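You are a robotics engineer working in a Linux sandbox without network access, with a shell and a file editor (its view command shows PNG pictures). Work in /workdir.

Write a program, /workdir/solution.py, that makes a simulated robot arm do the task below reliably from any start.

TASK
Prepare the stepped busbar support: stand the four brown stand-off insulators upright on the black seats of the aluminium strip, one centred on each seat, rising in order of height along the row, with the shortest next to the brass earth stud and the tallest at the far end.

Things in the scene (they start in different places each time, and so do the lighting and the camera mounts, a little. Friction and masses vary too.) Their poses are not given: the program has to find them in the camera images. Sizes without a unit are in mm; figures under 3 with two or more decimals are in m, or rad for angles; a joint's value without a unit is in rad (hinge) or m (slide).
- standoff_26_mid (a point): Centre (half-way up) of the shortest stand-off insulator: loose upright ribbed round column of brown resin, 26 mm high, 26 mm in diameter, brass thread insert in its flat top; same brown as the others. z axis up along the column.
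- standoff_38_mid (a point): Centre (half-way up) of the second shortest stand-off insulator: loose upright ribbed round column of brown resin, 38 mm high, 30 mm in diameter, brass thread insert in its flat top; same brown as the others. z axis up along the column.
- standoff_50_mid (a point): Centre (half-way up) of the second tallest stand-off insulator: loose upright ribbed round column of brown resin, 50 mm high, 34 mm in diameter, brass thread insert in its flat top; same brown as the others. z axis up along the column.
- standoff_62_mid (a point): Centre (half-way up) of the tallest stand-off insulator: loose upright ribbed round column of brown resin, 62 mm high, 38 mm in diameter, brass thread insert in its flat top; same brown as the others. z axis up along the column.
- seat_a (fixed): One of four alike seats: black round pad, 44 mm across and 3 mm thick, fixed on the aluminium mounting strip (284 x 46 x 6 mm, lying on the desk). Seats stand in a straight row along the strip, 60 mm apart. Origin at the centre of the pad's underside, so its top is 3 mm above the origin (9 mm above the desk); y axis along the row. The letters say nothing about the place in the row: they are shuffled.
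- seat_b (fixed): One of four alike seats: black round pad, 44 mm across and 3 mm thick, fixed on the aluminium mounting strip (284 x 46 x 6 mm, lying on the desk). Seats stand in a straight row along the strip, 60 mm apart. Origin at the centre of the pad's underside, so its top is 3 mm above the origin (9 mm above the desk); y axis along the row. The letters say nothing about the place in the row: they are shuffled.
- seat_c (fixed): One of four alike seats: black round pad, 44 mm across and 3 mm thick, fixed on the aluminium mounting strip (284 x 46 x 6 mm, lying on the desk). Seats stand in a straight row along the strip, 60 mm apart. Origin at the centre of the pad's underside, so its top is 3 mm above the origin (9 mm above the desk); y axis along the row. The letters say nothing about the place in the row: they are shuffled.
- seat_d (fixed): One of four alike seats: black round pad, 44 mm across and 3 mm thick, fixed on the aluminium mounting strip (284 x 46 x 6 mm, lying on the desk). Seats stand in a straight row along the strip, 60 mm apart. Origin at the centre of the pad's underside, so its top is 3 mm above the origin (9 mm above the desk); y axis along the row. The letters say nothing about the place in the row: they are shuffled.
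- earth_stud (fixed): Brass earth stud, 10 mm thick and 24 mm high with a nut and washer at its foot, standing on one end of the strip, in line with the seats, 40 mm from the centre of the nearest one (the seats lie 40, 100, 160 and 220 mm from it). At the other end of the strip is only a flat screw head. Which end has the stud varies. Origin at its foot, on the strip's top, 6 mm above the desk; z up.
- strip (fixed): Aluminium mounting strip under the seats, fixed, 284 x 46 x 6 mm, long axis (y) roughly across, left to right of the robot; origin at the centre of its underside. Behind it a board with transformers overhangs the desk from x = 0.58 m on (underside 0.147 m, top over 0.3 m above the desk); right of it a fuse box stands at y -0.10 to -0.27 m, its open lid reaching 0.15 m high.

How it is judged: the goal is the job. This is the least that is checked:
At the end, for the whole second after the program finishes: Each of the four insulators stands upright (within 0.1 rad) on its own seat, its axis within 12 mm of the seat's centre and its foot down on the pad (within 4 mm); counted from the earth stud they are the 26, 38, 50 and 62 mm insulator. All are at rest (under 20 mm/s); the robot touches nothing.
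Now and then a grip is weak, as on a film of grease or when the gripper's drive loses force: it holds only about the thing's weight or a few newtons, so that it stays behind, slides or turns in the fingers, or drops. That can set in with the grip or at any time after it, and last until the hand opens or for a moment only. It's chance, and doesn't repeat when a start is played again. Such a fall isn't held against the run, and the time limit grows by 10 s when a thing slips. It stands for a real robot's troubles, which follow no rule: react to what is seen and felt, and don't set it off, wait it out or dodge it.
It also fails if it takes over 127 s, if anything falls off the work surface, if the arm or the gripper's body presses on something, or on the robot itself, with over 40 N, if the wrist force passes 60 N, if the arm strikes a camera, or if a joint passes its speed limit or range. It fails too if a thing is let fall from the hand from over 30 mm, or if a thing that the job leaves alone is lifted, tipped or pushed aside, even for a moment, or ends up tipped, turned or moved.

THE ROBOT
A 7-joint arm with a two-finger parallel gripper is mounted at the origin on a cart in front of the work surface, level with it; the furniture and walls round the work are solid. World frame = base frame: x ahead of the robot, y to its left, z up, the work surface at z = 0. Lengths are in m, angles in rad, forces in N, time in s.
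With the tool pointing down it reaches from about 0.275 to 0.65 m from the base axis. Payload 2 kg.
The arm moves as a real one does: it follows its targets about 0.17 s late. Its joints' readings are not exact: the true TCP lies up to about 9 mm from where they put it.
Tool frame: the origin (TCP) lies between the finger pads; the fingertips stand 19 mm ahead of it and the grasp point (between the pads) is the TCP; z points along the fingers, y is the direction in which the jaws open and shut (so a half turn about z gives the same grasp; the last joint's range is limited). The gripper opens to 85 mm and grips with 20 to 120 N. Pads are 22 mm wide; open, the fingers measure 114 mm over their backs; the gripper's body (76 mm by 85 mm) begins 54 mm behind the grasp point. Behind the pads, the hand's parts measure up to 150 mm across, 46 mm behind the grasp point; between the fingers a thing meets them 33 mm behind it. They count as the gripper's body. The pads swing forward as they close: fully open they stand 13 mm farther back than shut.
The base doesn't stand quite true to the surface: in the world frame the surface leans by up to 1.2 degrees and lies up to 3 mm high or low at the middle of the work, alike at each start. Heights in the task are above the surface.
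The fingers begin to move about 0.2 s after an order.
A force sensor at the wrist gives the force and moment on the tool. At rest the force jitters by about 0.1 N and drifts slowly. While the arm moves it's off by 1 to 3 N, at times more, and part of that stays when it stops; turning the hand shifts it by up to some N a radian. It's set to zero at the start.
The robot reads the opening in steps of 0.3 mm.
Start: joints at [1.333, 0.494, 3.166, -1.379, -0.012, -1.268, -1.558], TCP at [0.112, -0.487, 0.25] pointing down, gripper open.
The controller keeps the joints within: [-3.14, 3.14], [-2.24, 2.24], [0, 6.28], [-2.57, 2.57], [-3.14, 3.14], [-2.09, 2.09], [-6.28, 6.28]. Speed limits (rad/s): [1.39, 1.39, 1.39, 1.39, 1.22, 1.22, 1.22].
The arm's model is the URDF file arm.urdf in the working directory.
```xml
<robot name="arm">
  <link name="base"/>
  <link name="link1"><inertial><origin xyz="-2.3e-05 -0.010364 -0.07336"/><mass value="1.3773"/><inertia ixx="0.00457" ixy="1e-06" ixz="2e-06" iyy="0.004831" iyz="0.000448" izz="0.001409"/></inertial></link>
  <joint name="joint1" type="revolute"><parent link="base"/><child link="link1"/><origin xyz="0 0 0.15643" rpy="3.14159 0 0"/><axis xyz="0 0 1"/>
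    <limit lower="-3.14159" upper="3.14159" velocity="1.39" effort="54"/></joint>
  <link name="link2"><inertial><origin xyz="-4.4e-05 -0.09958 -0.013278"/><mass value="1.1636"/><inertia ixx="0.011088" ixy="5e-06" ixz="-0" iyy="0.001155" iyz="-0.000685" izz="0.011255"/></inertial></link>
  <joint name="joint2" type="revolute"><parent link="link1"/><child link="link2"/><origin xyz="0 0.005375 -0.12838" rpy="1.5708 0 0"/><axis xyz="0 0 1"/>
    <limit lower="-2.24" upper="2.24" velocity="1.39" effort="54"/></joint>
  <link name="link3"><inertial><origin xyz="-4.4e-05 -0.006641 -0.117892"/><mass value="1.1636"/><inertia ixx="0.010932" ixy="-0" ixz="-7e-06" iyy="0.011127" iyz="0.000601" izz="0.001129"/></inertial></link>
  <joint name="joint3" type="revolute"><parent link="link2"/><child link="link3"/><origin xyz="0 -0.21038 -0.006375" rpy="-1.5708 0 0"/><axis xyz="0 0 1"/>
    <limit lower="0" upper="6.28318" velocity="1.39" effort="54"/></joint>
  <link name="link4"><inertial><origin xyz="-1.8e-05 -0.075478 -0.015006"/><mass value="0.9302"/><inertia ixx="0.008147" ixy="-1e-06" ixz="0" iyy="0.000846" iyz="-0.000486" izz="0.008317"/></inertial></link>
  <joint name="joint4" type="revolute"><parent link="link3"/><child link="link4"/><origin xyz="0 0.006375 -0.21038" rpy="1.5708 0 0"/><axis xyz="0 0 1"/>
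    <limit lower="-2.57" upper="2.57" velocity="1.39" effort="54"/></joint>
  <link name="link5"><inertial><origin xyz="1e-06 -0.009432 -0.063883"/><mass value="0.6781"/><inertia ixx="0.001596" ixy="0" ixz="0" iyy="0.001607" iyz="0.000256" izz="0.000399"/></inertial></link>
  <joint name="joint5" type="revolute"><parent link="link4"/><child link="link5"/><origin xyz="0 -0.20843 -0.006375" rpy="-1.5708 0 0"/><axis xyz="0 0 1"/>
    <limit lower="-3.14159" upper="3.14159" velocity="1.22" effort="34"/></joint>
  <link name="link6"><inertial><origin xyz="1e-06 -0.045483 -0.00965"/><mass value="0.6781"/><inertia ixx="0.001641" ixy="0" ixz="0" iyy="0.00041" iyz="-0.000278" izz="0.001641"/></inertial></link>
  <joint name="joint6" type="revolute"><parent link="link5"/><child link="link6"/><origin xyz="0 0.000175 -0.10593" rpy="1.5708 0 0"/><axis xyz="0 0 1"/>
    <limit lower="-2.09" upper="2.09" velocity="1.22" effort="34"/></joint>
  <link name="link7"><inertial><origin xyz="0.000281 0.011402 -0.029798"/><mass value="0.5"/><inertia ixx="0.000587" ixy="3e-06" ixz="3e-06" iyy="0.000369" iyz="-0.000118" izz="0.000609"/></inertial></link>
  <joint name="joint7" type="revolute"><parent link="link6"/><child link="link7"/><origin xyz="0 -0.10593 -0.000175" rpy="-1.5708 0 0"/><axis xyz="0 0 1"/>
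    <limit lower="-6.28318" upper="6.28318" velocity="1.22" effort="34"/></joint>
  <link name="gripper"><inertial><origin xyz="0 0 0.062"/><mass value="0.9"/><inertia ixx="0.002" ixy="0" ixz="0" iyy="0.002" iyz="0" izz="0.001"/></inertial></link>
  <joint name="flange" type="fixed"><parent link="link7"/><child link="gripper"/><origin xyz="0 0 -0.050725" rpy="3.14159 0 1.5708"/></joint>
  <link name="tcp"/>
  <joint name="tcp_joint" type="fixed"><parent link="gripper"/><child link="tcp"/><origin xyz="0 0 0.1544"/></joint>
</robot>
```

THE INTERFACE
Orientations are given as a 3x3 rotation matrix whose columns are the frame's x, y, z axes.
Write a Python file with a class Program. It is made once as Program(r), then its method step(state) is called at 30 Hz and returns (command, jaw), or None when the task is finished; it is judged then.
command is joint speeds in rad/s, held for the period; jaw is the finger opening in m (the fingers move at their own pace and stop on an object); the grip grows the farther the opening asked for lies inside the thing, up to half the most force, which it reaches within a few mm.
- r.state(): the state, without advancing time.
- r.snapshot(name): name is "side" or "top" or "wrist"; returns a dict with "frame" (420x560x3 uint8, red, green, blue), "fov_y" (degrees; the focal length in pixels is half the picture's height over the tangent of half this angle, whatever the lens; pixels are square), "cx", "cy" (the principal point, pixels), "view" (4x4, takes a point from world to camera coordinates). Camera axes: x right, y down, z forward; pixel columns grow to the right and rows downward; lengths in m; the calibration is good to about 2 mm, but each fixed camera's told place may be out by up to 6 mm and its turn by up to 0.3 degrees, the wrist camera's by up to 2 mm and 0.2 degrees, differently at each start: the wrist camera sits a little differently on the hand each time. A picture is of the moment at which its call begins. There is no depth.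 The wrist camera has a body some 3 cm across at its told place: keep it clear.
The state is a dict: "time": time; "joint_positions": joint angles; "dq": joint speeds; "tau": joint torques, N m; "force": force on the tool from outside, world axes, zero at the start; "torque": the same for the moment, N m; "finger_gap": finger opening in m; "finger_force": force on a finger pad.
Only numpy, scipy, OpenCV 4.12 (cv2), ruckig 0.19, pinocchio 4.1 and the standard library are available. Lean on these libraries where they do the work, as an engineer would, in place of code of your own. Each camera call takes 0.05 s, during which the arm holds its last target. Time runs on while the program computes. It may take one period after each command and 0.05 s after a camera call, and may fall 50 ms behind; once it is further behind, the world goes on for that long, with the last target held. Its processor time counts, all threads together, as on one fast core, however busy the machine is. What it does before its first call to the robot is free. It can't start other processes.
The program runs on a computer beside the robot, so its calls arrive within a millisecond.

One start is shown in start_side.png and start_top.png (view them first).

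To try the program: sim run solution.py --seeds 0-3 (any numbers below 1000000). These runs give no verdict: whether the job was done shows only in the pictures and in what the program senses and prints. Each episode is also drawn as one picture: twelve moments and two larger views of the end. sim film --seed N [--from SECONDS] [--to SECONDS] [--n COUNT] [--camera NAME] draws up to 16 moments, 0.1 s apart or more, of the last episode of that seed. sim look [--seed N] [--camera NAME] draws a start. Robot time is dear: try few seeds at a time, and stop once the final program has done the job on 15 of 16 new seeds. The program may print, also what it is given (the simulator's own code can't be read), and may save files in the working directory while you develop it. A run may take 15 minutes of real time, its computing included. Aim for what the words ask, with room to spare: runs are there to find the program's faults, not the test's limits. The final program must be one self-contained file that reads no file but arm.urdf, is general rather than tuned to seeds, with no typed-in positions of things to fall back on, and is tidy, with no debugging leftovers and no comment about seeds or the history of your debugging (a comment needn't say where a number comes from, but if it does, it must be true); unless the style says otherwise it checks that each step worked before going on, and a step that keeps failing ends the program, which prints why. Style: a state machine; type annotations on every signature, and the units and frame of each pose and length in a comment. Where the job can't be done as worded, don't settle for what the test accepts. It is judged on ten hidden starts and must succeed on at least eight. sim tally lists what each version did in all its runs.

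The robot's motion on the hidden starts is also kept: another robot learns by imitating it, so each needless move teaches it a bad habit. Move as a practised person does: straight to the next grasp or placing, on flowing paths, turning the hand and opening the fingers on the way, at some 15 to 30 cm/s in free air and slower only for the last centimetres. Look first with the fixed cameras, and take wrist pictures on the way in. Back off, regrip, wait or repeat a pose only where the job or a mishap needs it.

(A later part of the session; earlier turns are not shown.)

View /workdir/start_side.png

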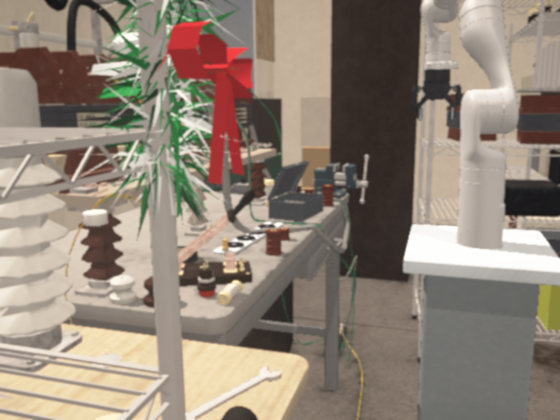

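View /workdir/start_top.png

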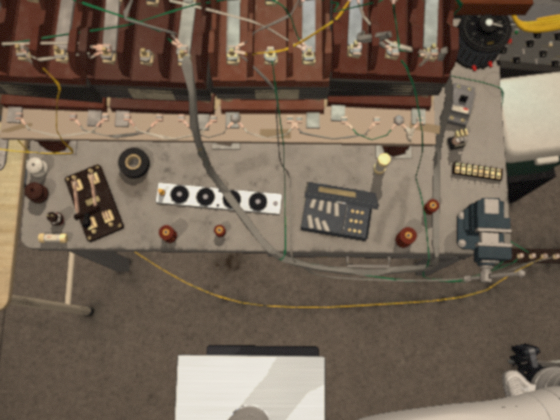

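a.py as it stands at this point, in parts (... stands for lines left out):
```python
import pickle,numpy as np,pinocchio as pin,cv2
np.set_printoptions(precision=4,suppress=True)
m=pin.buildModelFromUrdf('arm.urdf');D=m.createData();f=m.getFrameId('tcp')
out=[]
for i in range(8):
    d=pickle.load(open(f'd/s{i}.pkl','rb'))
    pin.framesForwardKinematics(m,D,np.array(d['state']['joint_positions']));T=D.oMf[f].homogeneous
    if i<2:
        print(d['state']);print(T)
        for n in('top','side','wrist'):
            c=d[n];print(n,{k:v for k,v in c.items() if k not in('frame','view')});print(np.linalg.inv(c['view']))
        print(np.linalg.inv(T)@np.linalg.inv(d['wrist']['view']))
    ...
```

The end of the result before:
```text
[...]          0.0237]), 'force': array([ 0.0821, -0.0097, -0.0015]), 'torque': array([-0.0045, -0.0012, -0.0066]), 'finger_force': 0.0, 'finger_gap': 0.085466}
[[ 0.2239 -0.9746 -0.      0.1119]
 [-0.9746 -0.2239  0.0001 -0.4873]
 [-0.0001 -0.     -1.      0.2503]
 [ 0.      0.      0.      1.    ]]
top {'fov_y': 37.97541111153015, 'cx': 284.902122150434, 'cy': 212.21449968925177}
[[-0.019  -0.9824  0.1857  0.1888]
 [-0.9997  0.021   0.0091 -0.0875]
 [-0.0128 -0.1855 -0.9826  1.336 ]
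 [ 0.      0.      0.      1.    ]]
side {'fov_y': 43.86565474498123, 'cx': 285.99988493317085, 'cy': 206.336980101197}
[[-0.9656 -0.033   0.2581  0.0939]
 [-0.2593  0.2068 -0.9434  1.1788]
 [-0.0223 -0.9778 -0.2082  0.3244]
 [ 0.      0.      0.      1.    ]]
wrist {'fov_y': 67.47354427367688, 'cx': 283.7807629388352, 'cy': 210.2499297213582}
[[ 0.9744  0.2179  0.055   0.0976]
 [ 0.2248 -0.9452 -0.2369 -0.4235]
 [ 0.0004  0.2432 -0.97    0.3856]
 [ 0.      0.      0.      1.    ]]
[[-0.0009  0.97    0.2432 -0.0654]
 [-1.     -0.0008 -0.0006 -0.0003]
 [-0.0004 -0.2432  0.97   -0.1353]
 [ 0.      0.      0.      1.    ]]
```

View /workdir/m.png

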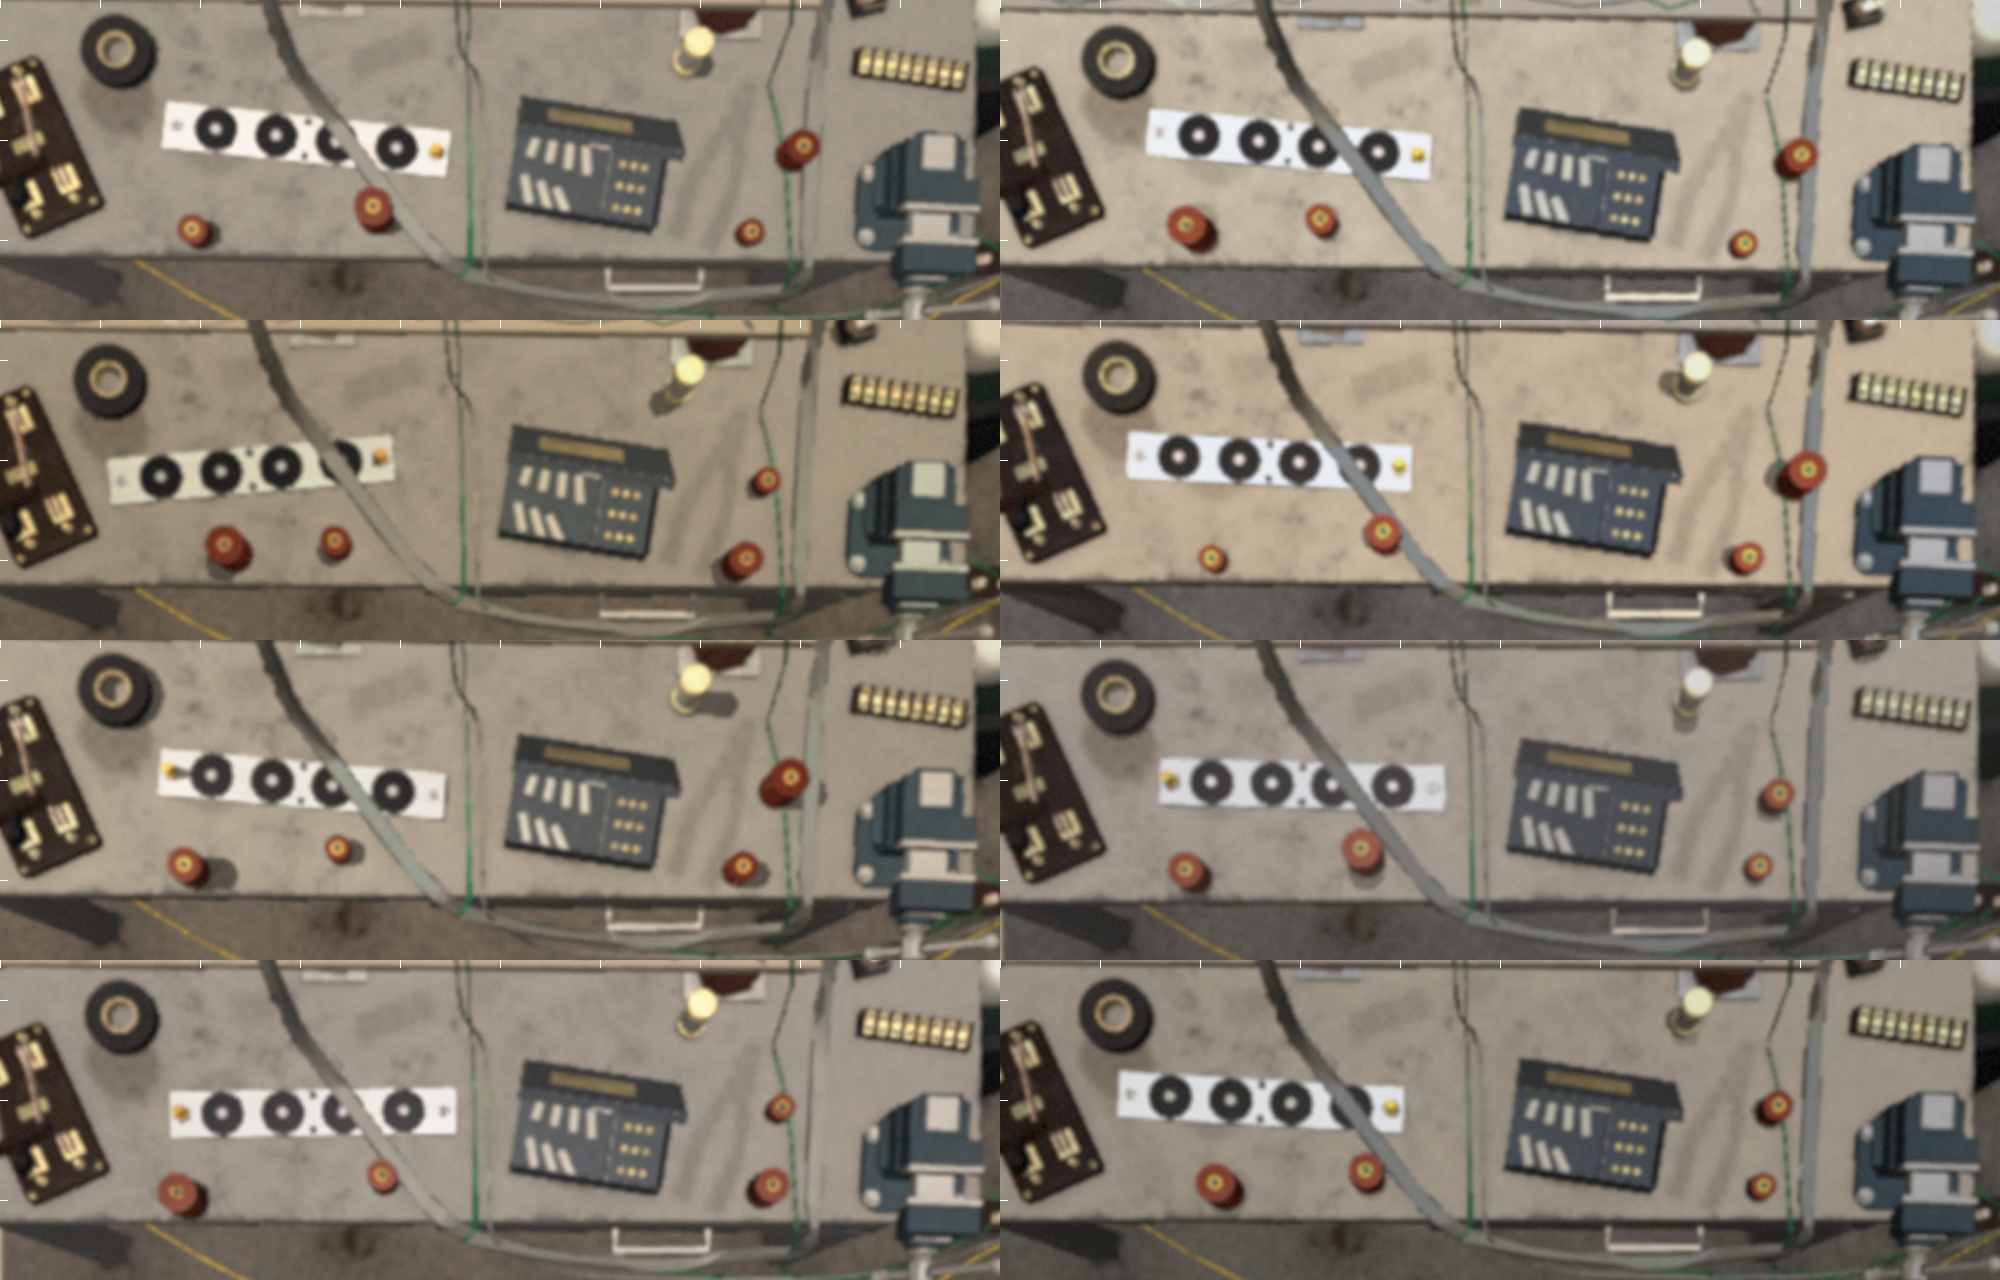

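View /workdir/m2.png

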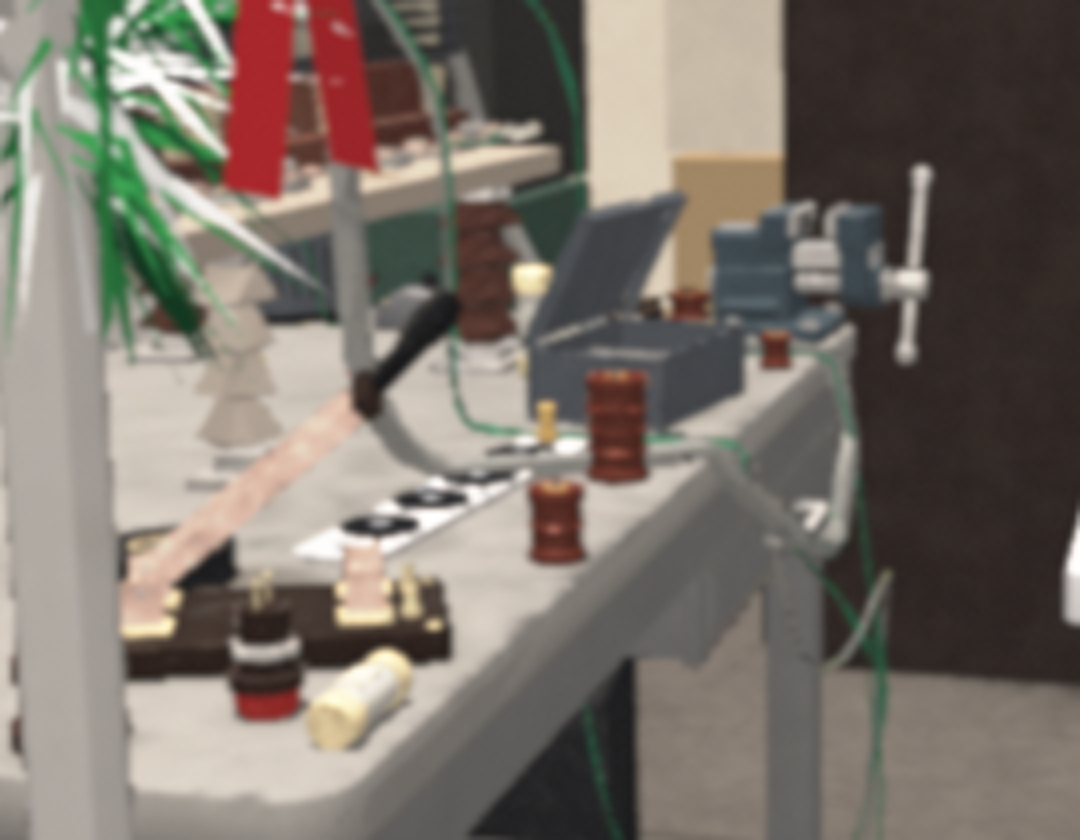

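```bash
cd /workdir; cat > probe1.py <<'E'
import pickle,numpy as np,pinocchio as pin
R0=np.array([[0,-1,0],[-1,0,0],[0,0,-1.]])
class Program:
    def __init__(s,r):
        s.r=r;s.m=pin.buildModelFromUrdf('arm.urdf');s.D=s.m.createData();s.f=s.m.getFrameId('tcp')
        s.q=np.array(r.state()['joint_positions']);s.log=[];s.pics=[];s.g=s.run()
    def fk(s,q):
        pin.framesForwardKinematics(s.m,s.D,q);return s.D.oMf[s.f].copy()
    def run(s):
        for p in [(.44,-.36,.2),(.41,-.345,.12),(.44,-.36,.21),(.45,-.2,.21),(.49,0,.21),(.49,.03,.12),(.49,.12,.12),(.41,.21,.1)]:
            A=s.fk(s.q);p=np.array(p);n=int(30*max(1,np.linalg.norm(p-A.translation)/.15))
            for i in range(n+15):
                u=min(1,(i+1)/n);u=u**3*(10-15*u+6*u*u)
                P=A.translation+u*(p-A.translation);R=A.rotation@pin.exp3(u*pin.log3(A.rotation.T@R0))
                q=s.q.copy()
                for k in range(3):
                    T=s.fk(q);J=pin.computeFrameJacobian(s.m,s.D,q,s.f,pin.LOCAL_WORLD_ALIGNED)
                    q+=np.linalg.pinv(J)@np.r_[P-T.translation,pin.log3(R@T.rotation.T)]
                v=(q-s.q)*30;s.q=q
                yield v,.06
                if i==n//2:s.pics.append((s.st,s.r.snapshot('wrist')))
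            s.pics.append((s.st,s.r.snapshot('wrist')))
        pickle.dump((s.log,s.pics),open('/workdir/d/p1.pkl','wb'))
    def step(s,st):
        s.st=st;s.log.append((st,s.q.copy()));return next(s.g,None)
E
sim run probe1.py --seeds 0
cat > a.py <<'E'
import pickle,numpy as np,pinocchio as pin,cv2
np.set_printoptions(precision=4,suppress=True,linewidth=170)
m=pin.buildModelFromUrdf('arm.urdf');D=m.createData();f=m.getFrameId('tcp')
def fk(q):
    pin.framesForwardKinematics(m,D,q);return D.oMf[f].homogeneous.copy()
log,pics=pickle.load(open('d/p1.pkl','rb'))
for st,q in log[:28:3]+log[30:52]+log[52:140:4]: print(round(st['time'],3),fk(q)[:3,3],fk(st['joint_positions'])[:3,3],st['dq'][0].round(3),st['force'].round(1),st['finger_gap'])
print(log[-1][1]-log[-1][0]['joint_positions'])
for st,c in pics: print((np.linalg.inv(fk(st['joint_positions']))@np.linalg.inv(c['view']))[:3,2:].T.ravel())
I=[pics[i][1]['frame'][...,::-1] for i in (1,3,6,7,8,9,11,13,15)]
cv2.imwrite('m.png',np.vstack([np.hstack(I[k:k+3]) for k in(0,3,6)]))
E
python3 a.py
```

View /workdir/m.png

```text
seed 0: ran (15.87 s)
  peaks (forces smoothed over 0.04 s; joint_speed as a share of its limit): {'wrist_N': 1.22, 'joint_speed': 0.58}
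seed 0 drawn, picture: /workdir/pics/film_9_0.png
1 run
0.0 [ 0.1119 -0.4873  0.2503] [ 0.1119 -0.4873  0.2503] -0.003 [0. 0. 0.] 0.085466
0.1 [ 0.1122 -0.4872  0.2503] [ 0.1119 -0.4873  0.2503] 0.002 [-0.  -0.1  0.1] 0.085466
0.2 [ 0.1137 -0.4866  0.25  ] [ 0.1121 -0.4872  0.2503] -0.009 [-0.5  0.1 -0.1] 0.085466
0.3 [ 0.1174 -0.4852  0.2495] [ 0.113  -0.4869  0.2501] -0.031 [-0.6 -0.1  0.2] 0.073297
0.4 [ 0.124  -0.4826  0.2484] [ 0.1156 -0.4858  0.2497] -0.076 [-1.1 -0.1  0.5] 0.060562
0.5 [ 0.1339 -0.4788  0.2469] [ 0.1206 -0.4839  0.2489] -0.136 [-0.7 -0.1  0.5] 0.059996
0.6 [ 0.1471 -0.4736  0.2449] [ 0.1286 -0.4809  0.2477] -0.201 [-1.5 -0.3  0. ] 0.059996
0.7 [ 0.1636 -0.4672  0.2424] [ 0.1399 -0.4766  0.246 ] -0.267 [-1.8 -0.3  0.2] 0.059996
0.8 [ 0.1831 -0.4597  0.2394] [ 0.1545 -0.471   0.2437] -0.34 [-1.4  0.2 -0.8] 0.059996
0.9 [ 0.2051 -0.4511  0.236 ] [ 0.1722 -0.4643  0.2411] -0.402 [-1.5 -1.2 -0.4] 0.059996
1.0 [ 0.2291 -0.4418  0.2323] [ 0.1927 -0.4565  0.2379] -0.458 [-0.1  0.2 -1.1] 0.059996
1.033 [ 0.2374 -0.4386  0.2311] [ 0.2    -0.4537  0.2368] -0.469 [0.  1.  1.3] 0.059996
1.067 [ 0.2458 -0.4353  0.2298] [ 0.2077 -0.4508  0.2356] -0.485 [-0.7  2.2  0. ] 0.059996
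1.1 [ 0.2544 -0.432   0.2285] [ 0.2154 -0.4478  0.2344] -0.499 [-0.2 -0.2 -0.4] 0.059996
1.133 [ 0.263  -0.4287  0.2271] [ 0.2234 -0.4447  0.2332] -0.508 [ 0.6  0.9 -0.3] 0.059996
1.167 [ 0.2716 -0.4253  0.2258] [ 0.2316 -0.4416  0.232 ] -0.515 [ 0.6 -0.4 -1.1] 0.059996
1.2 [ 0.2803 -0.422   0.2245] [ 0.2399 -0.4384  0.2307] -0.521 [ 1.2  1.5 -0.7] 0.059996
1.283 [ 0.2889 -0.4186  0.2232] [ 0.2602 -0.4304  0.2277] -0.442 [0.1 0.7 0.2] 0.059996
1.317 [ 0.2976 -0.4153  0.2218] [ 0.267  -0.4276  0.2266] -0.392 [-1.2  0.3 -0.9] 0.059996
1.35 [ 0.3061 -0.412   0.2205] [ 0.2732 -0.4251  0.2256] -0.39 [-1.   1.4 -2.1] 0.059996
1.383 [ 0.3145 -0.4087  0.2192] [ 0.2795 -0.4227  0.2247] -0.411 [0.2 1.8 0.4] 0.059996
1.417 [ 0.3229 -0.4054  0.218 ] [ 0.2862 -0.4201  0.2236] -0.434 [-1.4 -0.2 -1.5] 0.059996
1.45 [ 0.331  -0.4023  0.2167] [ 0.2934 -0.4174  0.2225] -0.455 [-0.7 -2.  -0. ] 0.059996
1.483 [ 0.339  -0.3992  0.2155] [ 0.301  -0.4145  0.2214] -0.47 [0.3 0.5 1. ] 0.059996
1.517 [ 0.3468 -0.3961  0.2143] [ 0.3088 -0.4116  0.2202] -0.477 [ 0.8  1.5 -0.5] 0.059996
1.55 [ 0.3544 -0.3932  0.2131] [ 0.3168 -0.4085  0.219 ] -0.477 [-0.3  1.1  0.5] 0.059996
1.583 [ 0.3618 -0.3904  0.212 ] [ 0.3248 -0.4054  0.2178] -0.472 [-0.2  1.2  0.7] 0.059996
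1.617 [ 0.3688 -0.3876  0.2109] [ 0.3327 -0.4023  0.2166] -0.464 [-0.4  1.5  1. ] 0.059996
1.65 [ 0.3756 -0.385   0.2099] [ 0.3406 -0.3993  0.2154] -0.451 [0.6 1.2 1.7] 0.059996
1.683 [ 0.3821 -0.3824  0.2089] [ 0.3482 -0.3962  0.2142] -0.441 [-0.2 -0.1 -0.5] 0.059996
1.717 [ 0.3883 -0.3801  0.2079] [ 0.3556 -0.3933  0.2131] -0.424 [ 1.1  2.1 -0.2] 0.059996
1.75 [ 0.3942 -0.3778  0.207 ] [ 0.3629 -0.3905  0.2119] -0.406 [ 0.3  1.3 -0.5] 0.059996
1.783 [ 0.3997 -0.3756  0.2062] [ 0.3698 -0.3877  0.2109] -0.39 [-2.   1.  -0.9] 0.059996
1.917 [ 0.418  -0.3685  0.2034] [ 0.3946 -0.3778  0.207 ] -0.308 [ 1.8 -0.   0.6] 0.059996
2.05 [ 0.4305 -0.3637  0.2015] [ 0.414  -0.3701  0.204 ] -0.224 [2.1 0.4 0.1] 0.059996
2.183 [ 0.4373 -0.361   0.2004] [ 0.4276 -0.3646  0.2018] -0.143 [-0.5  0.4 -0.5] 0.059996
2.317 [ 0.4398 -0.3601  0.2   ] [ 0.4356 -0.3615  0.2006] -0.07 [0.2 1.  0.9] 0.059996
2.45 [ 0.44 -0.36  0.2 ] [ 0.439  -0.3601  0.2001] -0.023 [ 0.2  0.5 -0.3] 0.059996
2.583 [ 0.44 -0.36  0.2 ] [ 0.4399 -0.3599  0.1999] -0.003 [ 0.3 -0.  -0.1] 0.059996
2.717 [ 0.44 -0.36  0.2 ] [ 0.44   -0.3599  0.2   ] -0.002 [ 0.2  0.2 -0.2] 0.059996
2.85 [ 0.44 -0.36  0.2 ] [ 0.44 -0.36  0.2 ] 0.002 [ 0.1 -0.2 -0.1] 0.059996
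3.033 [ 0.4399 -0.36    0.1998] [ 0.44 -0.36  0.2 ] 0.002 [ 0.3 -0.3 -0.3] 0.059996
3.167 [ 0.4383 -0.3591  0.1954] [ 0.4398 -0.3599  0.1995] 0.001 [-0.  -0.2 -0.3] 0.059996
3.3 [ 0.4337 -0.3569  0.1832] [ 0.4384 -0.3593  0.1955] 0.006 [ 0.6 -0.6  0.3] 0.059996
3.433 [ 0.4269 -0.3534  0.165 ] [ 0.4346 -0.3573  0.1848] 0.017 [ 0.3 -0.   1.7] 0.059996
3.617 [ 0.4195 -0.3498  0.1454] [ 0.4261 -0.3531  0.1625] 0.02 [-0.4 -0.3 -1.5] 0.059996
3.75 [ 0.4137 -0.3468  0.1297] [ 0.4207 -0.3504  0.1479] 0.023 [ 0.3 -0.1 -0.2] 0.059996
3.883 [ 0.4106 -0.3453  0.1215] [ 0.415  -0.3475  0.1332] 0.019 [ 0.9 -0.1 -0.6] 0.059996
4.017 [ 0.41  -0.345  0.12 ] [ 0.4113 -0.3456  0.1238] 0.008 [-0.3  0.9 -0.1] 0.059996
4.15 [ 0.41  -0.345  0.12 ] [ 0.4101 -0.345   0.1206] 0.001 [ 0.2 -0.2 -0.2] 0.059996
4.283 [ 0.41  -0.345  0.12 ] [ 0.41  -0.345  0.12 ] 0.002 [ 0.4 -0.  -0.2] 0.059996
4.417 [ 0.41  -0.345  0.12 ] [ 0.41  -0.345  0.12 ] 0.001 [ 0.4  0.1 -0. ] 0.059996
4.6 [ 0.41  -0.345  0.12 ] [ 0.41  -0.345  0.12 ] 0.002 [ 0.5  0.1 -0.1] 0.059996
4.733 [ 0.4111 -0.3455  0.1232] [ 0.4101 -0.345   0.1202] 0.002 [ 0.5 -0.2 -0. ] 0.059996
[ 0.0001 -0.      0.     -0.      0.      0.     -0.    ]
[ 0.2432 -0.0006  0.97   -0.0654 -0.0003 -0.1353]
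[ 0.2432 -0.0006  0.97   -0.0654 -0.0003 -0.1353]
[ 0.2432 -0.0006  0.97   -0.0654 -0.0003 -0.1353]
[ 0.2432 -0.0006  0.97   -0.0654 -0.0003 -0.1353]
[ 0.2432 -0.0006  0.97   -0.0654 -0.0003 -0.1353]
[ 0.2432 -0.0006  0.97   -0.0654 -0.0003 -0.1353]
[ 0.2432 -0.0006  0.97   -0.0654 -0.0003 -0.1353]
[ 0.2432 -0.0006  0.97   -0.0654 -0.0003 -0.1353]
[ 0.2432 -0.0006  0.97   -0.0654 -0.0003 -0.1353]
[ 0.2432 -0.0006  0.97   -0.0654 -0.0003 -0.1353]
[ 0.2432 -0.0006  0.97   -0.0654 -0.0003 -0.1353]
[ 0.2432 -0.0006  0.97   -0.0654 -0.0003 -0.1353]
[ 0.2432 -0.0006  0.97   -0.0654 -0.0003 -0.1353]
[ 0.2432 -0.0006  0.97   -0.0654 -0.0003 -0.1353]
[ 0.2432 -0.0006  0.97   -0.0654 -0.0003 -0.1353]
[ 0.2432 -0.0006  0.97   -0.0654 -0.0003 -0.1353]
```

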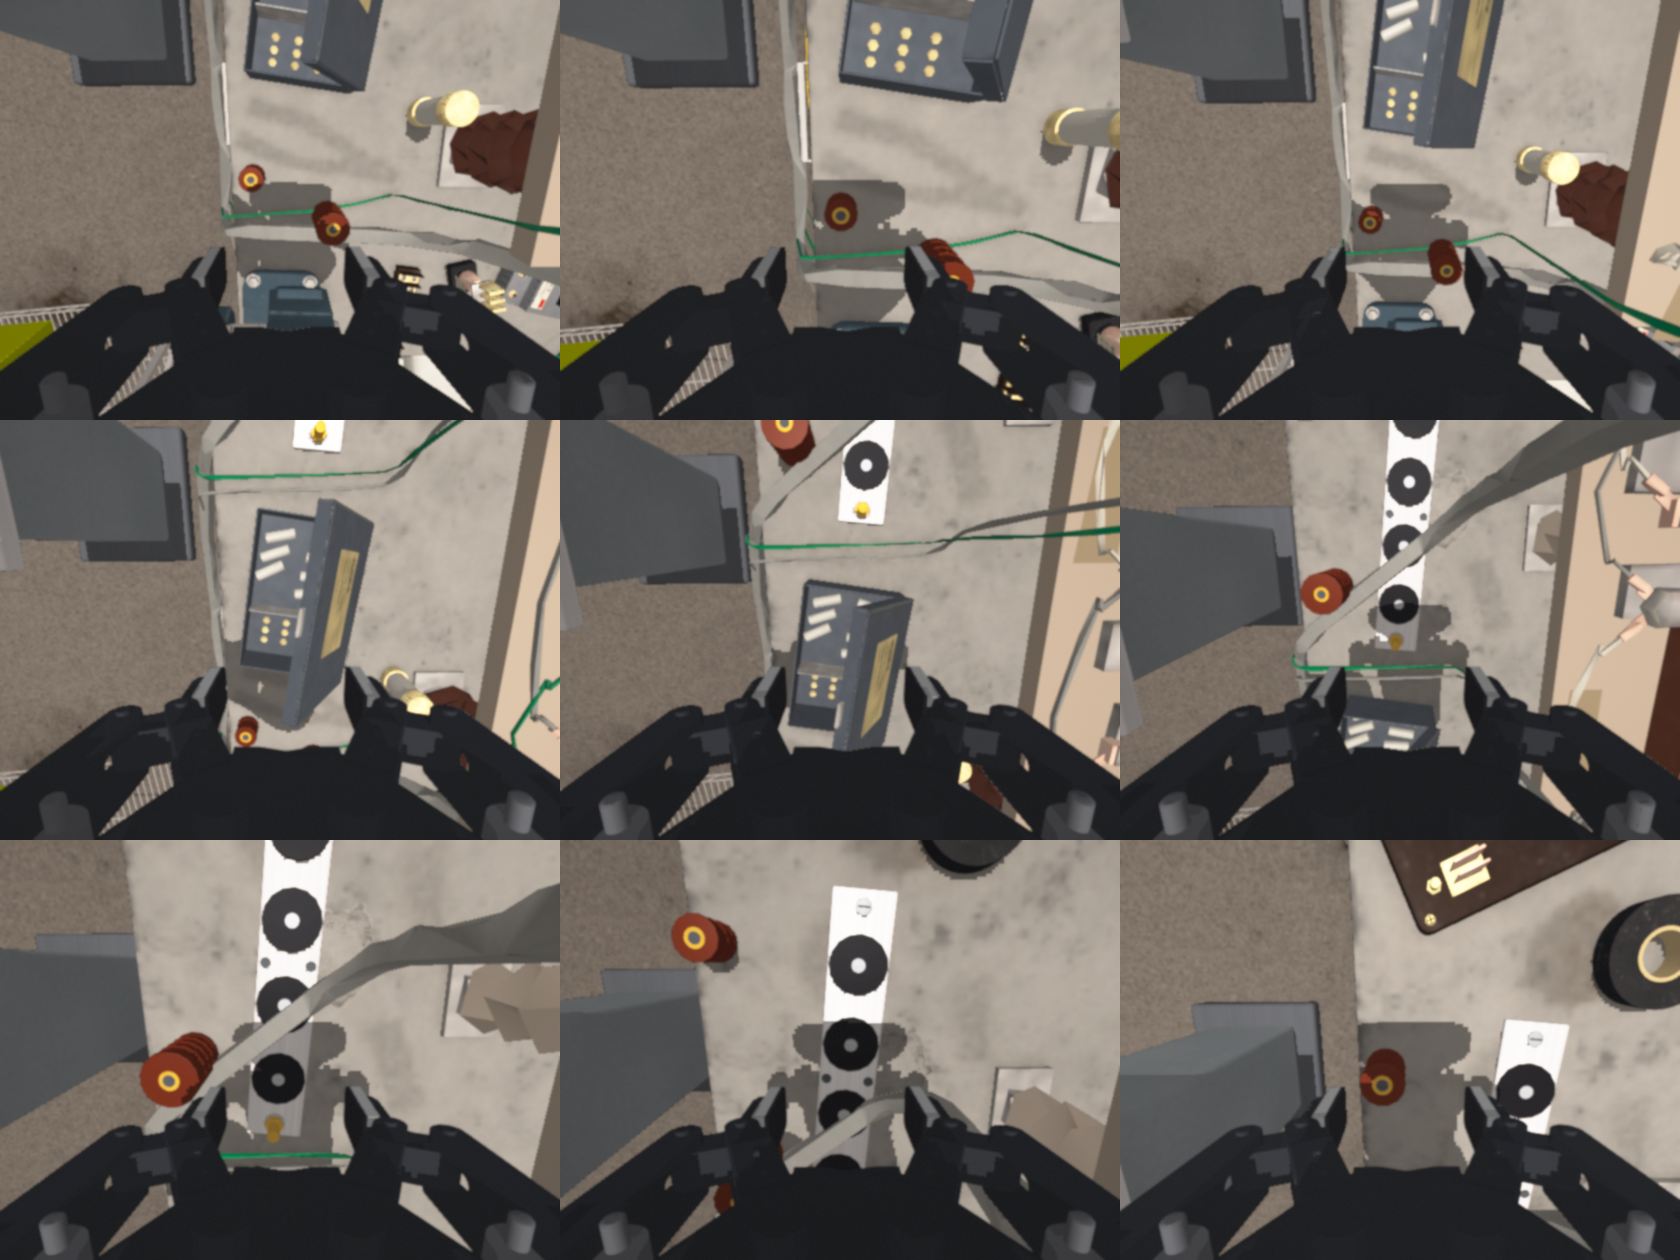

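```bash
cd /workdir; cat > p_head.py <<'E'
"""Stand four insulators on the seats of a strip, rising in height away from the earth stud.

The top camera finds everything roughly, wrist pictures taken on the way in correct each
grasp and placing, and the force sensor tells when a foot is down.

Lengths are in m, angles in rad, forces in N, times in s and picture coordinates in px.
Poses are in the world frame unless a comment names the tool frame.
"""
from __future__ import annotations

from collections.abc import Callable, Generator
from dataclasses import dataclass, field, replace
from enum import Enum, auto
from typing import Any

import cv2
import numpy as np
import pinocchio as pin
import ruckig
from scipy.ndimage import gaussian_filter1d, map_coordinates
from scipy.optimize import least_squares, linear_sum_assignment

Array = np.ndarray
Command = tuple[Array, float]  # joint speeds in rad/s, finger opening in m

PERIOD = 1 / 30  # s
UP = np.array([0.0, 0.0, 1.0])  # unit vector, world

# The parts, m. Insulators are indexed by rank, shortest first.
HEIGHTS = (0.026, 0.038, 0.050, 0.062)
DIAMETERS = (0.026, 0.030, 0.034, 0.038)
STRIP_LENGTH, STRIP_WIDTH = 0.284, 0.046
SEAT_RADIUS = 0.022
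SEAT_TOP = 0.009  # above the desk
SEAT_OFFSETS = np.array([-0.09, -0.03, 0.03, 0.09])  # along the row, from its middle
STUD_OFFSET = 0.13  # along the row, from its middle
STUD_TOP = 0.030  # above the desk

# Keep-out zones named in the task, m, world.
FUSE_BOX_Y = (-0.27, -0.10)
FUSE_BOX_TOP = 0.15
BOARD_X, BOARD_UNDERSIDE = 0.58, 0.147

# The robot.
REACH = (0.275, 0.68)  # m from the base axis, within which things are looked for
TIP_AHEAD = 0.019  # m, fingertips along tool z
E
cat > p_vis.py <<'E'


# ---------------------------------------------------------------- things in the scene

def unit(vector: Array) -> Array:
    """Vectors scaled to length one."""
    return vector / np.maximum(np.linalg.norm(vector, axis=-1, keepdims=True), 1e-12)


def heading(yaw: float) -> Array:
    """Level unit vector (world) at `yaw` rad from the x axis."""
    return np.array([np.cos(yaw), np.sin(yaw), 0.0])


CIRCLE = np.array([heading(a) for a in np.linspace(0, 2 * np.pi, 40, endpoint=False)])


@dataclass
class Insulator:
    """What is believed of one insulator."""

    rank: int
    centre: Array  # m, world
    axis: Array = field(default_factory=UP.copy)  # unit vector from foot to top, world

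    @property
    def height(self) -> float:
        """Length from foot to top, m."""
        return HEIGHTS[self.rank]

    @property
    def diameter(self) -> float:
        """Diameter over the ribs, m."""
        return DIAMETERS[self.rank]

    @property
    def top(self) -> Array:
        """Centre of the top face, m, world."""
        return self.centre + self.axis * self.height / 2

    @property
    def foot(self) -> Array:
        """Centre of the bottom face, m, world."""
        return self.centre - self.axis * self.height / 2

    @property
    def upright(self) -> bool:
        """Whether it stands on its foot."""
        return bool(self.axis[2] > 0.9)

    def rims(self) -> Array:
        """Points round both end faces, m, world."""
        x, y, z = self.axis
        yaw = np.arctan2(y, x)
        c, s = np.cos(yaw), np.sin(yaw)
        across = np.array([[-s, c, 0.0], [-z * c, -z * s, np.hypot(x, y)]])
        ring = CIRCLE[:, :2] @ across * self.diameter / 2
        return np.vstack([self.top + ring, self.foot + ring])


@dataclass
class Row:
    """The row of seats."""

    centre: Array  # m, world, level with the seats' tops
    yaw: float  # rad, world, of the direction leading away from the stud

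    def seats(self) -> Array:
        """Centres of the seats' tops in order of rank, m, world."""
        return self.centre + SEAT_OFFSETS[:, None] * heading(self.yaw)

    def stud(self) -> Array:
        """Tip of the earth stud, m, world."""
        return self.centre - STUD_OFFSET * heading(self.yaw) + (STUD_TOP - SEAT_TOP) * UP


# ---------------------------------------------------------------- vision

@dataclass
class Blob:
    """A patch of brown resin in a picture."""

    contour: Array  # px
    centre: Array  # px
    area: float  # px^2
    inserts: list[Array]  # px, centres of the round holes that thread inserts leave in it


class Picture:
    """A camera frame with its calibration."""

    def __init__(self, shot: dict[str, Any]) -> None:
        self.rgb = shot["frame"].astype(np.float32)
        self.view = np.asarray(shot["view"])  # world to camera, m
        self.focal = self.rgb.shape[0] / 2 / np.tan(np.radians(shot["fov_y"]) / 2)  # px
        self.principal = np.array([shot["cx"], shot["cy"]])  # px
        self.eye = -self.view[:3, :3].T @ self.view[:3, 3]  # m, world
        self.red, self.green, self.blue = cv2.split(self.rgb)
        self.redness = self.red - 1.1 * self.green
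        self.blobs = self._find_blobs()

    def _find_blobs(self) -> list[Blob]:
        brown = (self.red > 1.5 * self.green + 4) & (self.red > 1.6 * self.blue + 4)
        contours, tree = cv2.findContours(brown.astype(np.uint8), cv2.RETR_CCOMP,
                                          cv2.CHAIN_APPROX_SIMPLE)
        blobs, holes = {}, []
        for index, contour in enumerate(contours):
            moments = cv2.moments(contour)
            area = moments["m00"]
            if area < 8:
                continue
            centre = np.array([moments["m10"], moments["m01"]]) / area
            parent = tree[0, index, 3]
            if parent < 0:
                blobs[index] = Blob(contour[:, 0].astype(float), centre, area, [])
            elif 4 * np.pi * area > 0.6 * cv2.arcLength(contour, True) ** 2:
                holes.append((parent, centre, area))
        for parent, centre, area in holes:
            if area > 0.01 * blobs[parent].area:
                blobs[parent].inserts.append(centre)
        return list(blobs.values())

    def project(self, points: Array) -> Array:
        """Pixels of points given in m, world."""
        local = points @ self.view[:3, :3].T + self.view[:3, 3]
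        return self.focal * local[..., :2] / np.maximum(local[..., 2:], 1e-3) + self.principal

    def ray(self, pixel: Array) -> Array:
        """Direction (world) of the line of sight through a pixel."""
        return np.append((pixel - self.principal) / self.focal, 1.0) @ self.view[:3, :3]

    def point_at(self, pixel: Array, z: float) -> Array:
        """The point (m, world) seen at a pixel, given its height z (m, world)."""
        ray = self.ray(pixel)
        return self.eye + ray * (z - self.eye[2]) / ray[2]

    def sees(self, points: Array) -> Array:
        """Which of the points (m, world) are in view."""
        pixels = self.project(points)
        return np.all((pixels > 6) & (pixels < np.array(self.red.shape[::-1]) - 7), axis=-1)

    def inserts(self) -> list[Array]:
        """Pixels of all thread inserts."""
        return [insert for blob in self.blobs for insert in blob.inserts]


class WristPicture(Picture):
    """A picture in which the hand hides part of the view."""

    def __init__(self, shot: dict[str, Any], tool: pin.SE3, gap: float) -> None:
        super().__init__(shot)
        self.tool = tool  # TCP pose, m, world
        self.gap = gap  # finger opening, m

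    def sees(self, points: Array) -> Array:
        """Which of the points (m, world) are in view and not behind the hand."""
        eye = self.tool.actInv(self.eye)  # m, tool
        rays = (points - self.eye) @ self.tool.rotation
        at_tips = eye + rays * (TIP_AHEAD - eye[2]) / rays[..., 2:]  # m, tool
        behind_finger = (at_tips[..., 0] > -0.015) & (abs(at_tips[..., 1]) > self.gap / 2 - 0.003)
        behind_palm = at_tips[..., 0] > 0.034
        return super().sees(points) & ~behind_finger & ~behind_palm


def sample(channel: Array, pixels: Array) -> Array:
    """A channel's values, interpolated at the pixels."""
    return map_coordinates(channel, [pixels[..., 1], pixels[..., 0]], order=1, mode="nearest")


def find_edges(channel: Array, pixels: Array, normals: Array, span: float,
               least_step: float) -> tuple[Array, Array]:
    """The steepest rise within `span` px along each normal: its pixel, and if it is an edge."""
    steps = np.arange(-span - 1, span + 1.01, 0.25)  # px
    profiles = sample(channel, pixels[:, None] + steps[:, None] * normals[:, None])
    slopes = 4 * gaussian_filter1d(profiles, 3.0, axis=1, order=1, mode="nearest")
    offsets = steps[slopes.argmax(axis=1)]
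    found = (slopes.max(axis=1) > least_step) & (abs(offsets) < span)
    return pixels + offsets[:, None] * normals, found


def robust_fit(misfit: Callable[[Array], Array], spread: Array) -> Array:
    """Parameters that minimise a misfit in px, heedless of outliers; expected 0 +- `spread`."""
    def residuals(scaled: Array) -> Array:
        errors = misfit(scaled * spread)
        return np.concatenate([np.sign(errors) * np.sqrt(np.log1p(errors ** 2)), scaled - 0.0])

    return least_squares(residuals, np.zeros(len(spread)), method="lm", ftol=1e-3,
                         x_scale=1.0, max_nfev=60).x * spread


def extents(picture: Picture, insulator: Insulator) -> Array:
    """How far an insulator's outline reaches in each direction of CIRCLE, px."""
    return (picture.project(insulator.rims()) @ CIRCLE[:, :2].T).max(axis=0)


def refine_upright(picture: Picture, guess: Insulator, gate: float,
                   z_spread: float) -> Insulator | None:
    """Fit a standing insulator to its insert and outline, within `gate` m of the guess.

    `z_spread` (m) says how uncertain the guessed height is.
    """
    inserts = picture.inserts()
    if not inserts or not picture.sees(guess.top):
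        return None
    shifts = [picture.point_at(pixel, guess.top[2]) - guess.top for pixel in inserts]  # m, world
    nearest = int(np.argmin(np.linalg.norm(shifts, axis=1)))
    if np.linalg.norm(shifts[nearest]) > gate:
        return None
    start = replace(guess, centre=guess.centre + shifts[nearest])
    rims, normals, shift = start.rims(), CIRCLE[:, :2], np.zeros(3)
    outline = rims[(picture.project(rims) @ normals.T).argmax(axis=0)]  # m, world
    edges, found = find_edges(-picture.redness, picture.project(outline), normals, 4.0, 2.5)
    found &= picture.sees(outline)

    def misfit(shift: Array) -> Array:
        across = np.sum((picture.project(outline + shift) - edges) * normals, axis=1)
        return np.append(across[found], 3 * (picture.project(start.top + shift) - inserts[nearest]))

    shift = robust_fit(misfit, np.array([0.02, 0.02, z_spread]))
    if np.sum(abs(misfit(shift)) < 1.2) < 0.45 * len(outline):
        return None
    return replace(start, centre=start.centre + shift)


def refine_row(picture: Picture, guess: Row, spans: tuple[float, ...],
               z_spread: float) -> Row | None:
    """Fit the row to the seats' edges, sought within each of `spans` (m) in turn.

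    `z_spread` (m) says how uncertain the guessed height is.
    """
    def moved(change: Array) -> Row:
        return Row(guess.centre + change[:3], guess.yaw + change[3])

    def rims(row: Row, radius: float = SEAT_RADIUS) -> Array:
        return (row.seats()[:, None] + radius * CIRCLE).reshape(-1, 3)  # m, world

    def misfit(change: Array) -> Array:
        across = np.sum((picture.project(rims(moved(change))) - edges) * normals, axis=1)
        return across[found] + change[4]

    change = np.zeros(5)  # shift in m (world), turn in rad, edge bloom in px
    for span in spans:
        points = rims(moved(change))
        pixels = picture.project(points)
        outward = picture.project(rims(moved(change), SEAT_RADIUS + span)) - pixels
        normals = unit(outward)
        reach = float(np.clip(np.median(np.linalg.norm(outward, axis=1)), 2, 25))  # px
        edges, found = find_edges(picture.red, pixels, normals, reach, 6.0)
        inside = sample(picture.red, edges - 2.5 * normals)
        found &= inside < 0.6 * sample(picture.red, edges + 2.5 * normals)
        found &= sample(picture.redness, edges - 2.5 * normals) < 8
        found &= picture.sees(points)
        if found.sum() < 24:
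            return None
        change = robust_fit(misfit, np.array([0.01, 0.01, z_spread, 0.01, 0.5]))
    return moved(change) if np.sum(abs(misfit(change)) < 1) >= max(24, 0.6 * found.sum()) else None


def find_row(picture: Picture) -> Row | None:
    """Find the strip in a top picture by its pattern of seats, and the end with the stud."""
    cell = 0.002  # m per cell of the plan view
    xs, ys = np.arange(REACH[0], REACH[1], cell), np.arange(-0.5, 0.5, cell)  # m, world
    grid = np.stack(np.broadcast_arrays(xs[:, None], ys, SEAT_TOP), axis=-1)
    plan = sample(picture.green, picture.project(grid))
    dx, dy = np.mgrid[-30:31, -75:76] * cell  # m, world, from the strip's middle
    best, row = 0.35, None
    for yaw in np.pi / 2 + np.linspace(-0.32, 0.32, 17):
        along, across = dx * np.cos(yaw) + dy * np.sin(yaw), dy * np.cos(yaw) - dx * np.sin(yaw)
        pattern = np.float32((abs(along) < STRIP_LENGTH / 2) & (abs(across) < STRIP_WIDTH / 2))
        for offset in SEAT_OFFSETS:
            pattern[np.hypot(along - offset, across) < SEAT_RADIUS] = -1.3
        _, score, _, (j, i) = cv2.minMaxLoc(cv2.matchTemplate(plan, pattern, cv2.TM_CCOEFF_NORMED))
        if score > best:
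            best, row = score, Row(grid[i + dx.shape[0] // 2, j + dx.shape[1] // 2], yaw)
    row = row and refine_row(picture, row, (0.006,), 1e-4)
    if row is None:
        return None
    choices = (row, Row(row.centre, row.yaw - np.pi))
    patch = np.vstack([0.002 * CIRCLE, 0.005 * CIRCLE]) - 0.008 * UP  # m, world, from a stud's tip
    brass = [sample(picture.red - picture.blue, picture.project(choice.stud() + patch)).mean()
             for choice in choices]
    return choices[int(np.argmax(brass))] if np.ptp(brass) > 12 else None


def match_blob(picture: Picture, blob: Blob, rank: int, axis: Array,
               floor: float) -> tuple[float, Insulator]:
    """Lay an insulator with the given axis over a blob, resting at height `floor` (m, world).

    Returns how much their outlines differ (m) and the insulator.
    """
    rise = (HEIGHTS[rank] if abs(axis[2]) > 0.5 else DIAMETERS[rank]) / 2  # m
    insulator = Insulator(rank, picture.point_at(blob.centre, floor + rise), axis)
    errors = (blob.contour @ CIRCLE[:, :2].T).max(axis=0) + 0.7 - extents(picture, insulator)
    shift = 2 * errors @ CIRCLE[:, :2] / len(CIRCLE)  # px
    insulator.centre = picture.point_at(blob.centre + shift, floor + rise)
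    scale = np.linalg.norm(insulator.centre - picture.eye) / picture.focal  # m per px
    return float(np.sqrt(np.mean((errors - CIRCLE[:, :2] @ shift) ** 2)) * scale), insulator


def within_reach(point: Array) -> bool:
    """Whether a point (m, world) lies where the hand can get at it from above."""
    return bool(REACH[0] < np.hypot(point[0], point[1]) < REACH[1] and 0 < point[0] < BOARD_X)


def find_insulators(picture: Picture) -> list[Insulator] | None:
    """Find the four standing insulators in a top picture and rank them by size."""
    blobs = [blob for blob in picture.blobs if within_reach(picture.point_at(blob.centre, 0.02))]
    if len(blobs) < len(HEIGHTS):
        return None
    matches = [[match_blob(picture, blob, rank, UP, 0.0) for blob in blobs]
               for rank in range(len(HEIGHTS))]
    errors = np.array([[error for error, _ in line] for line in matches])  # m
    errors += [0.0 if blob.inserts else 0.002 for blob in blobs]
    ranks, chosen = linear_sum_assignment(errors ** 2)
    if errors[ranks, chosen].max() > 0.006:
        return None
    return [matches[rank][index][1] for rank, index in zip(ranks, chosen)]
E
cat p_head.py p_vis.py > vis.py
cat > a.py <<'E'
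import pickle,time
from vis import *
np.set_printoptions(precision=1,suppress=True,linewidth=170)
for i in range(7,-1,-1):
    d=pickle.load(open(f'd/s{i}.pkl','rb'));t=time.time()
    P=Picture(d['top']);row=find_row(P);I=find_insulators(P)
    print(i,row.centre*1e3,round(row.yaw,3),[x.foot[:2]*1e3 for x in I],time.time()-t)
    for b in P.blobs:
        if within_reach(P.point_at(b.centre,.02)):print('    ',P.point_at(b.centre,.02)*1e3,b.area,len(b.inserts),np.array([match_blob(P,b,k,UP,0)[0] for k in range(4)])*1e3)
m=pin.buildModelFromUrdf('arm.urdf');D=m.createData();f=m.getFrameId('tcp')
log,pics=pickle.load(open('d/p1.pkl','rb'))
for k,(st,c) in enumerate(pics):
    pin.framesForwardKinematics(m,D,st['joint_positions']);t=time.time()
    P=WristPicture(c,D.oMf[f].copy(),st['finger_gap'])
    r=refine_row(P,row,(.012,.004),.008);o=[refine_upright(P,x,.025,.01) for x in I]
    print(k,P.tool.translation*1e3,r and (r.centre*1e3,round(r.yaw,3)),[(x.rank,x.foot*1e3) for x in o if x],round(time.time()-t,3))
o=[]
for k,(x,y) in((3,(280,210)),(11,(180,230)),(13,(140,100)),(15,(265,235)),(1,(330,225))):
    P=Picture(pics[k][1]);s=np.s_[y-48:y+48,x-48:x+48]
    o.append(np.vstack([P.rgb[s][...,::-1],np.dstack([P.redness[s]*3+40]*3)]))
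cv2.imwrite('m.png',cv2.resize(np.hstack(o).clip(0,255).astype('u1'),None,fx=4,fy=4,interpolation=0))
E
python3 a.py
```

View /workdir/m.png

```text
7 [498.8 139.6   9. ] 1.518 [array([ 413. , -360.1]), array([ 489.7, -372.1]), array([424. ,  31.6]), array([409.4, 176.2])] 0.08425450325012207
     [ 408.5 -353.2   20. ] 23.0 0 [ 2.   5.1  8.2 11.3]
     [412.  178.9  20. ] 249.5 1 [7.1 3.9 0.9 2.5]
     [425.5  32.4  20. ] 172.5 1 [3.9 1.2 1.9 4.7]
     [ 489.8 -372.    20. ] 131.0 1 [1.1 2.3 5.6 9. ]
Traceback (most recent call last):
  File "/workdir/a.py", line 7, in <module>
    print(i,row.centre*1e3,round(row.yaw,3),[x.foot[:2]*1e3 for x in I],time.time()-t)
                                                                     ^
TypeError: 'NoneType' object is not iterable
```

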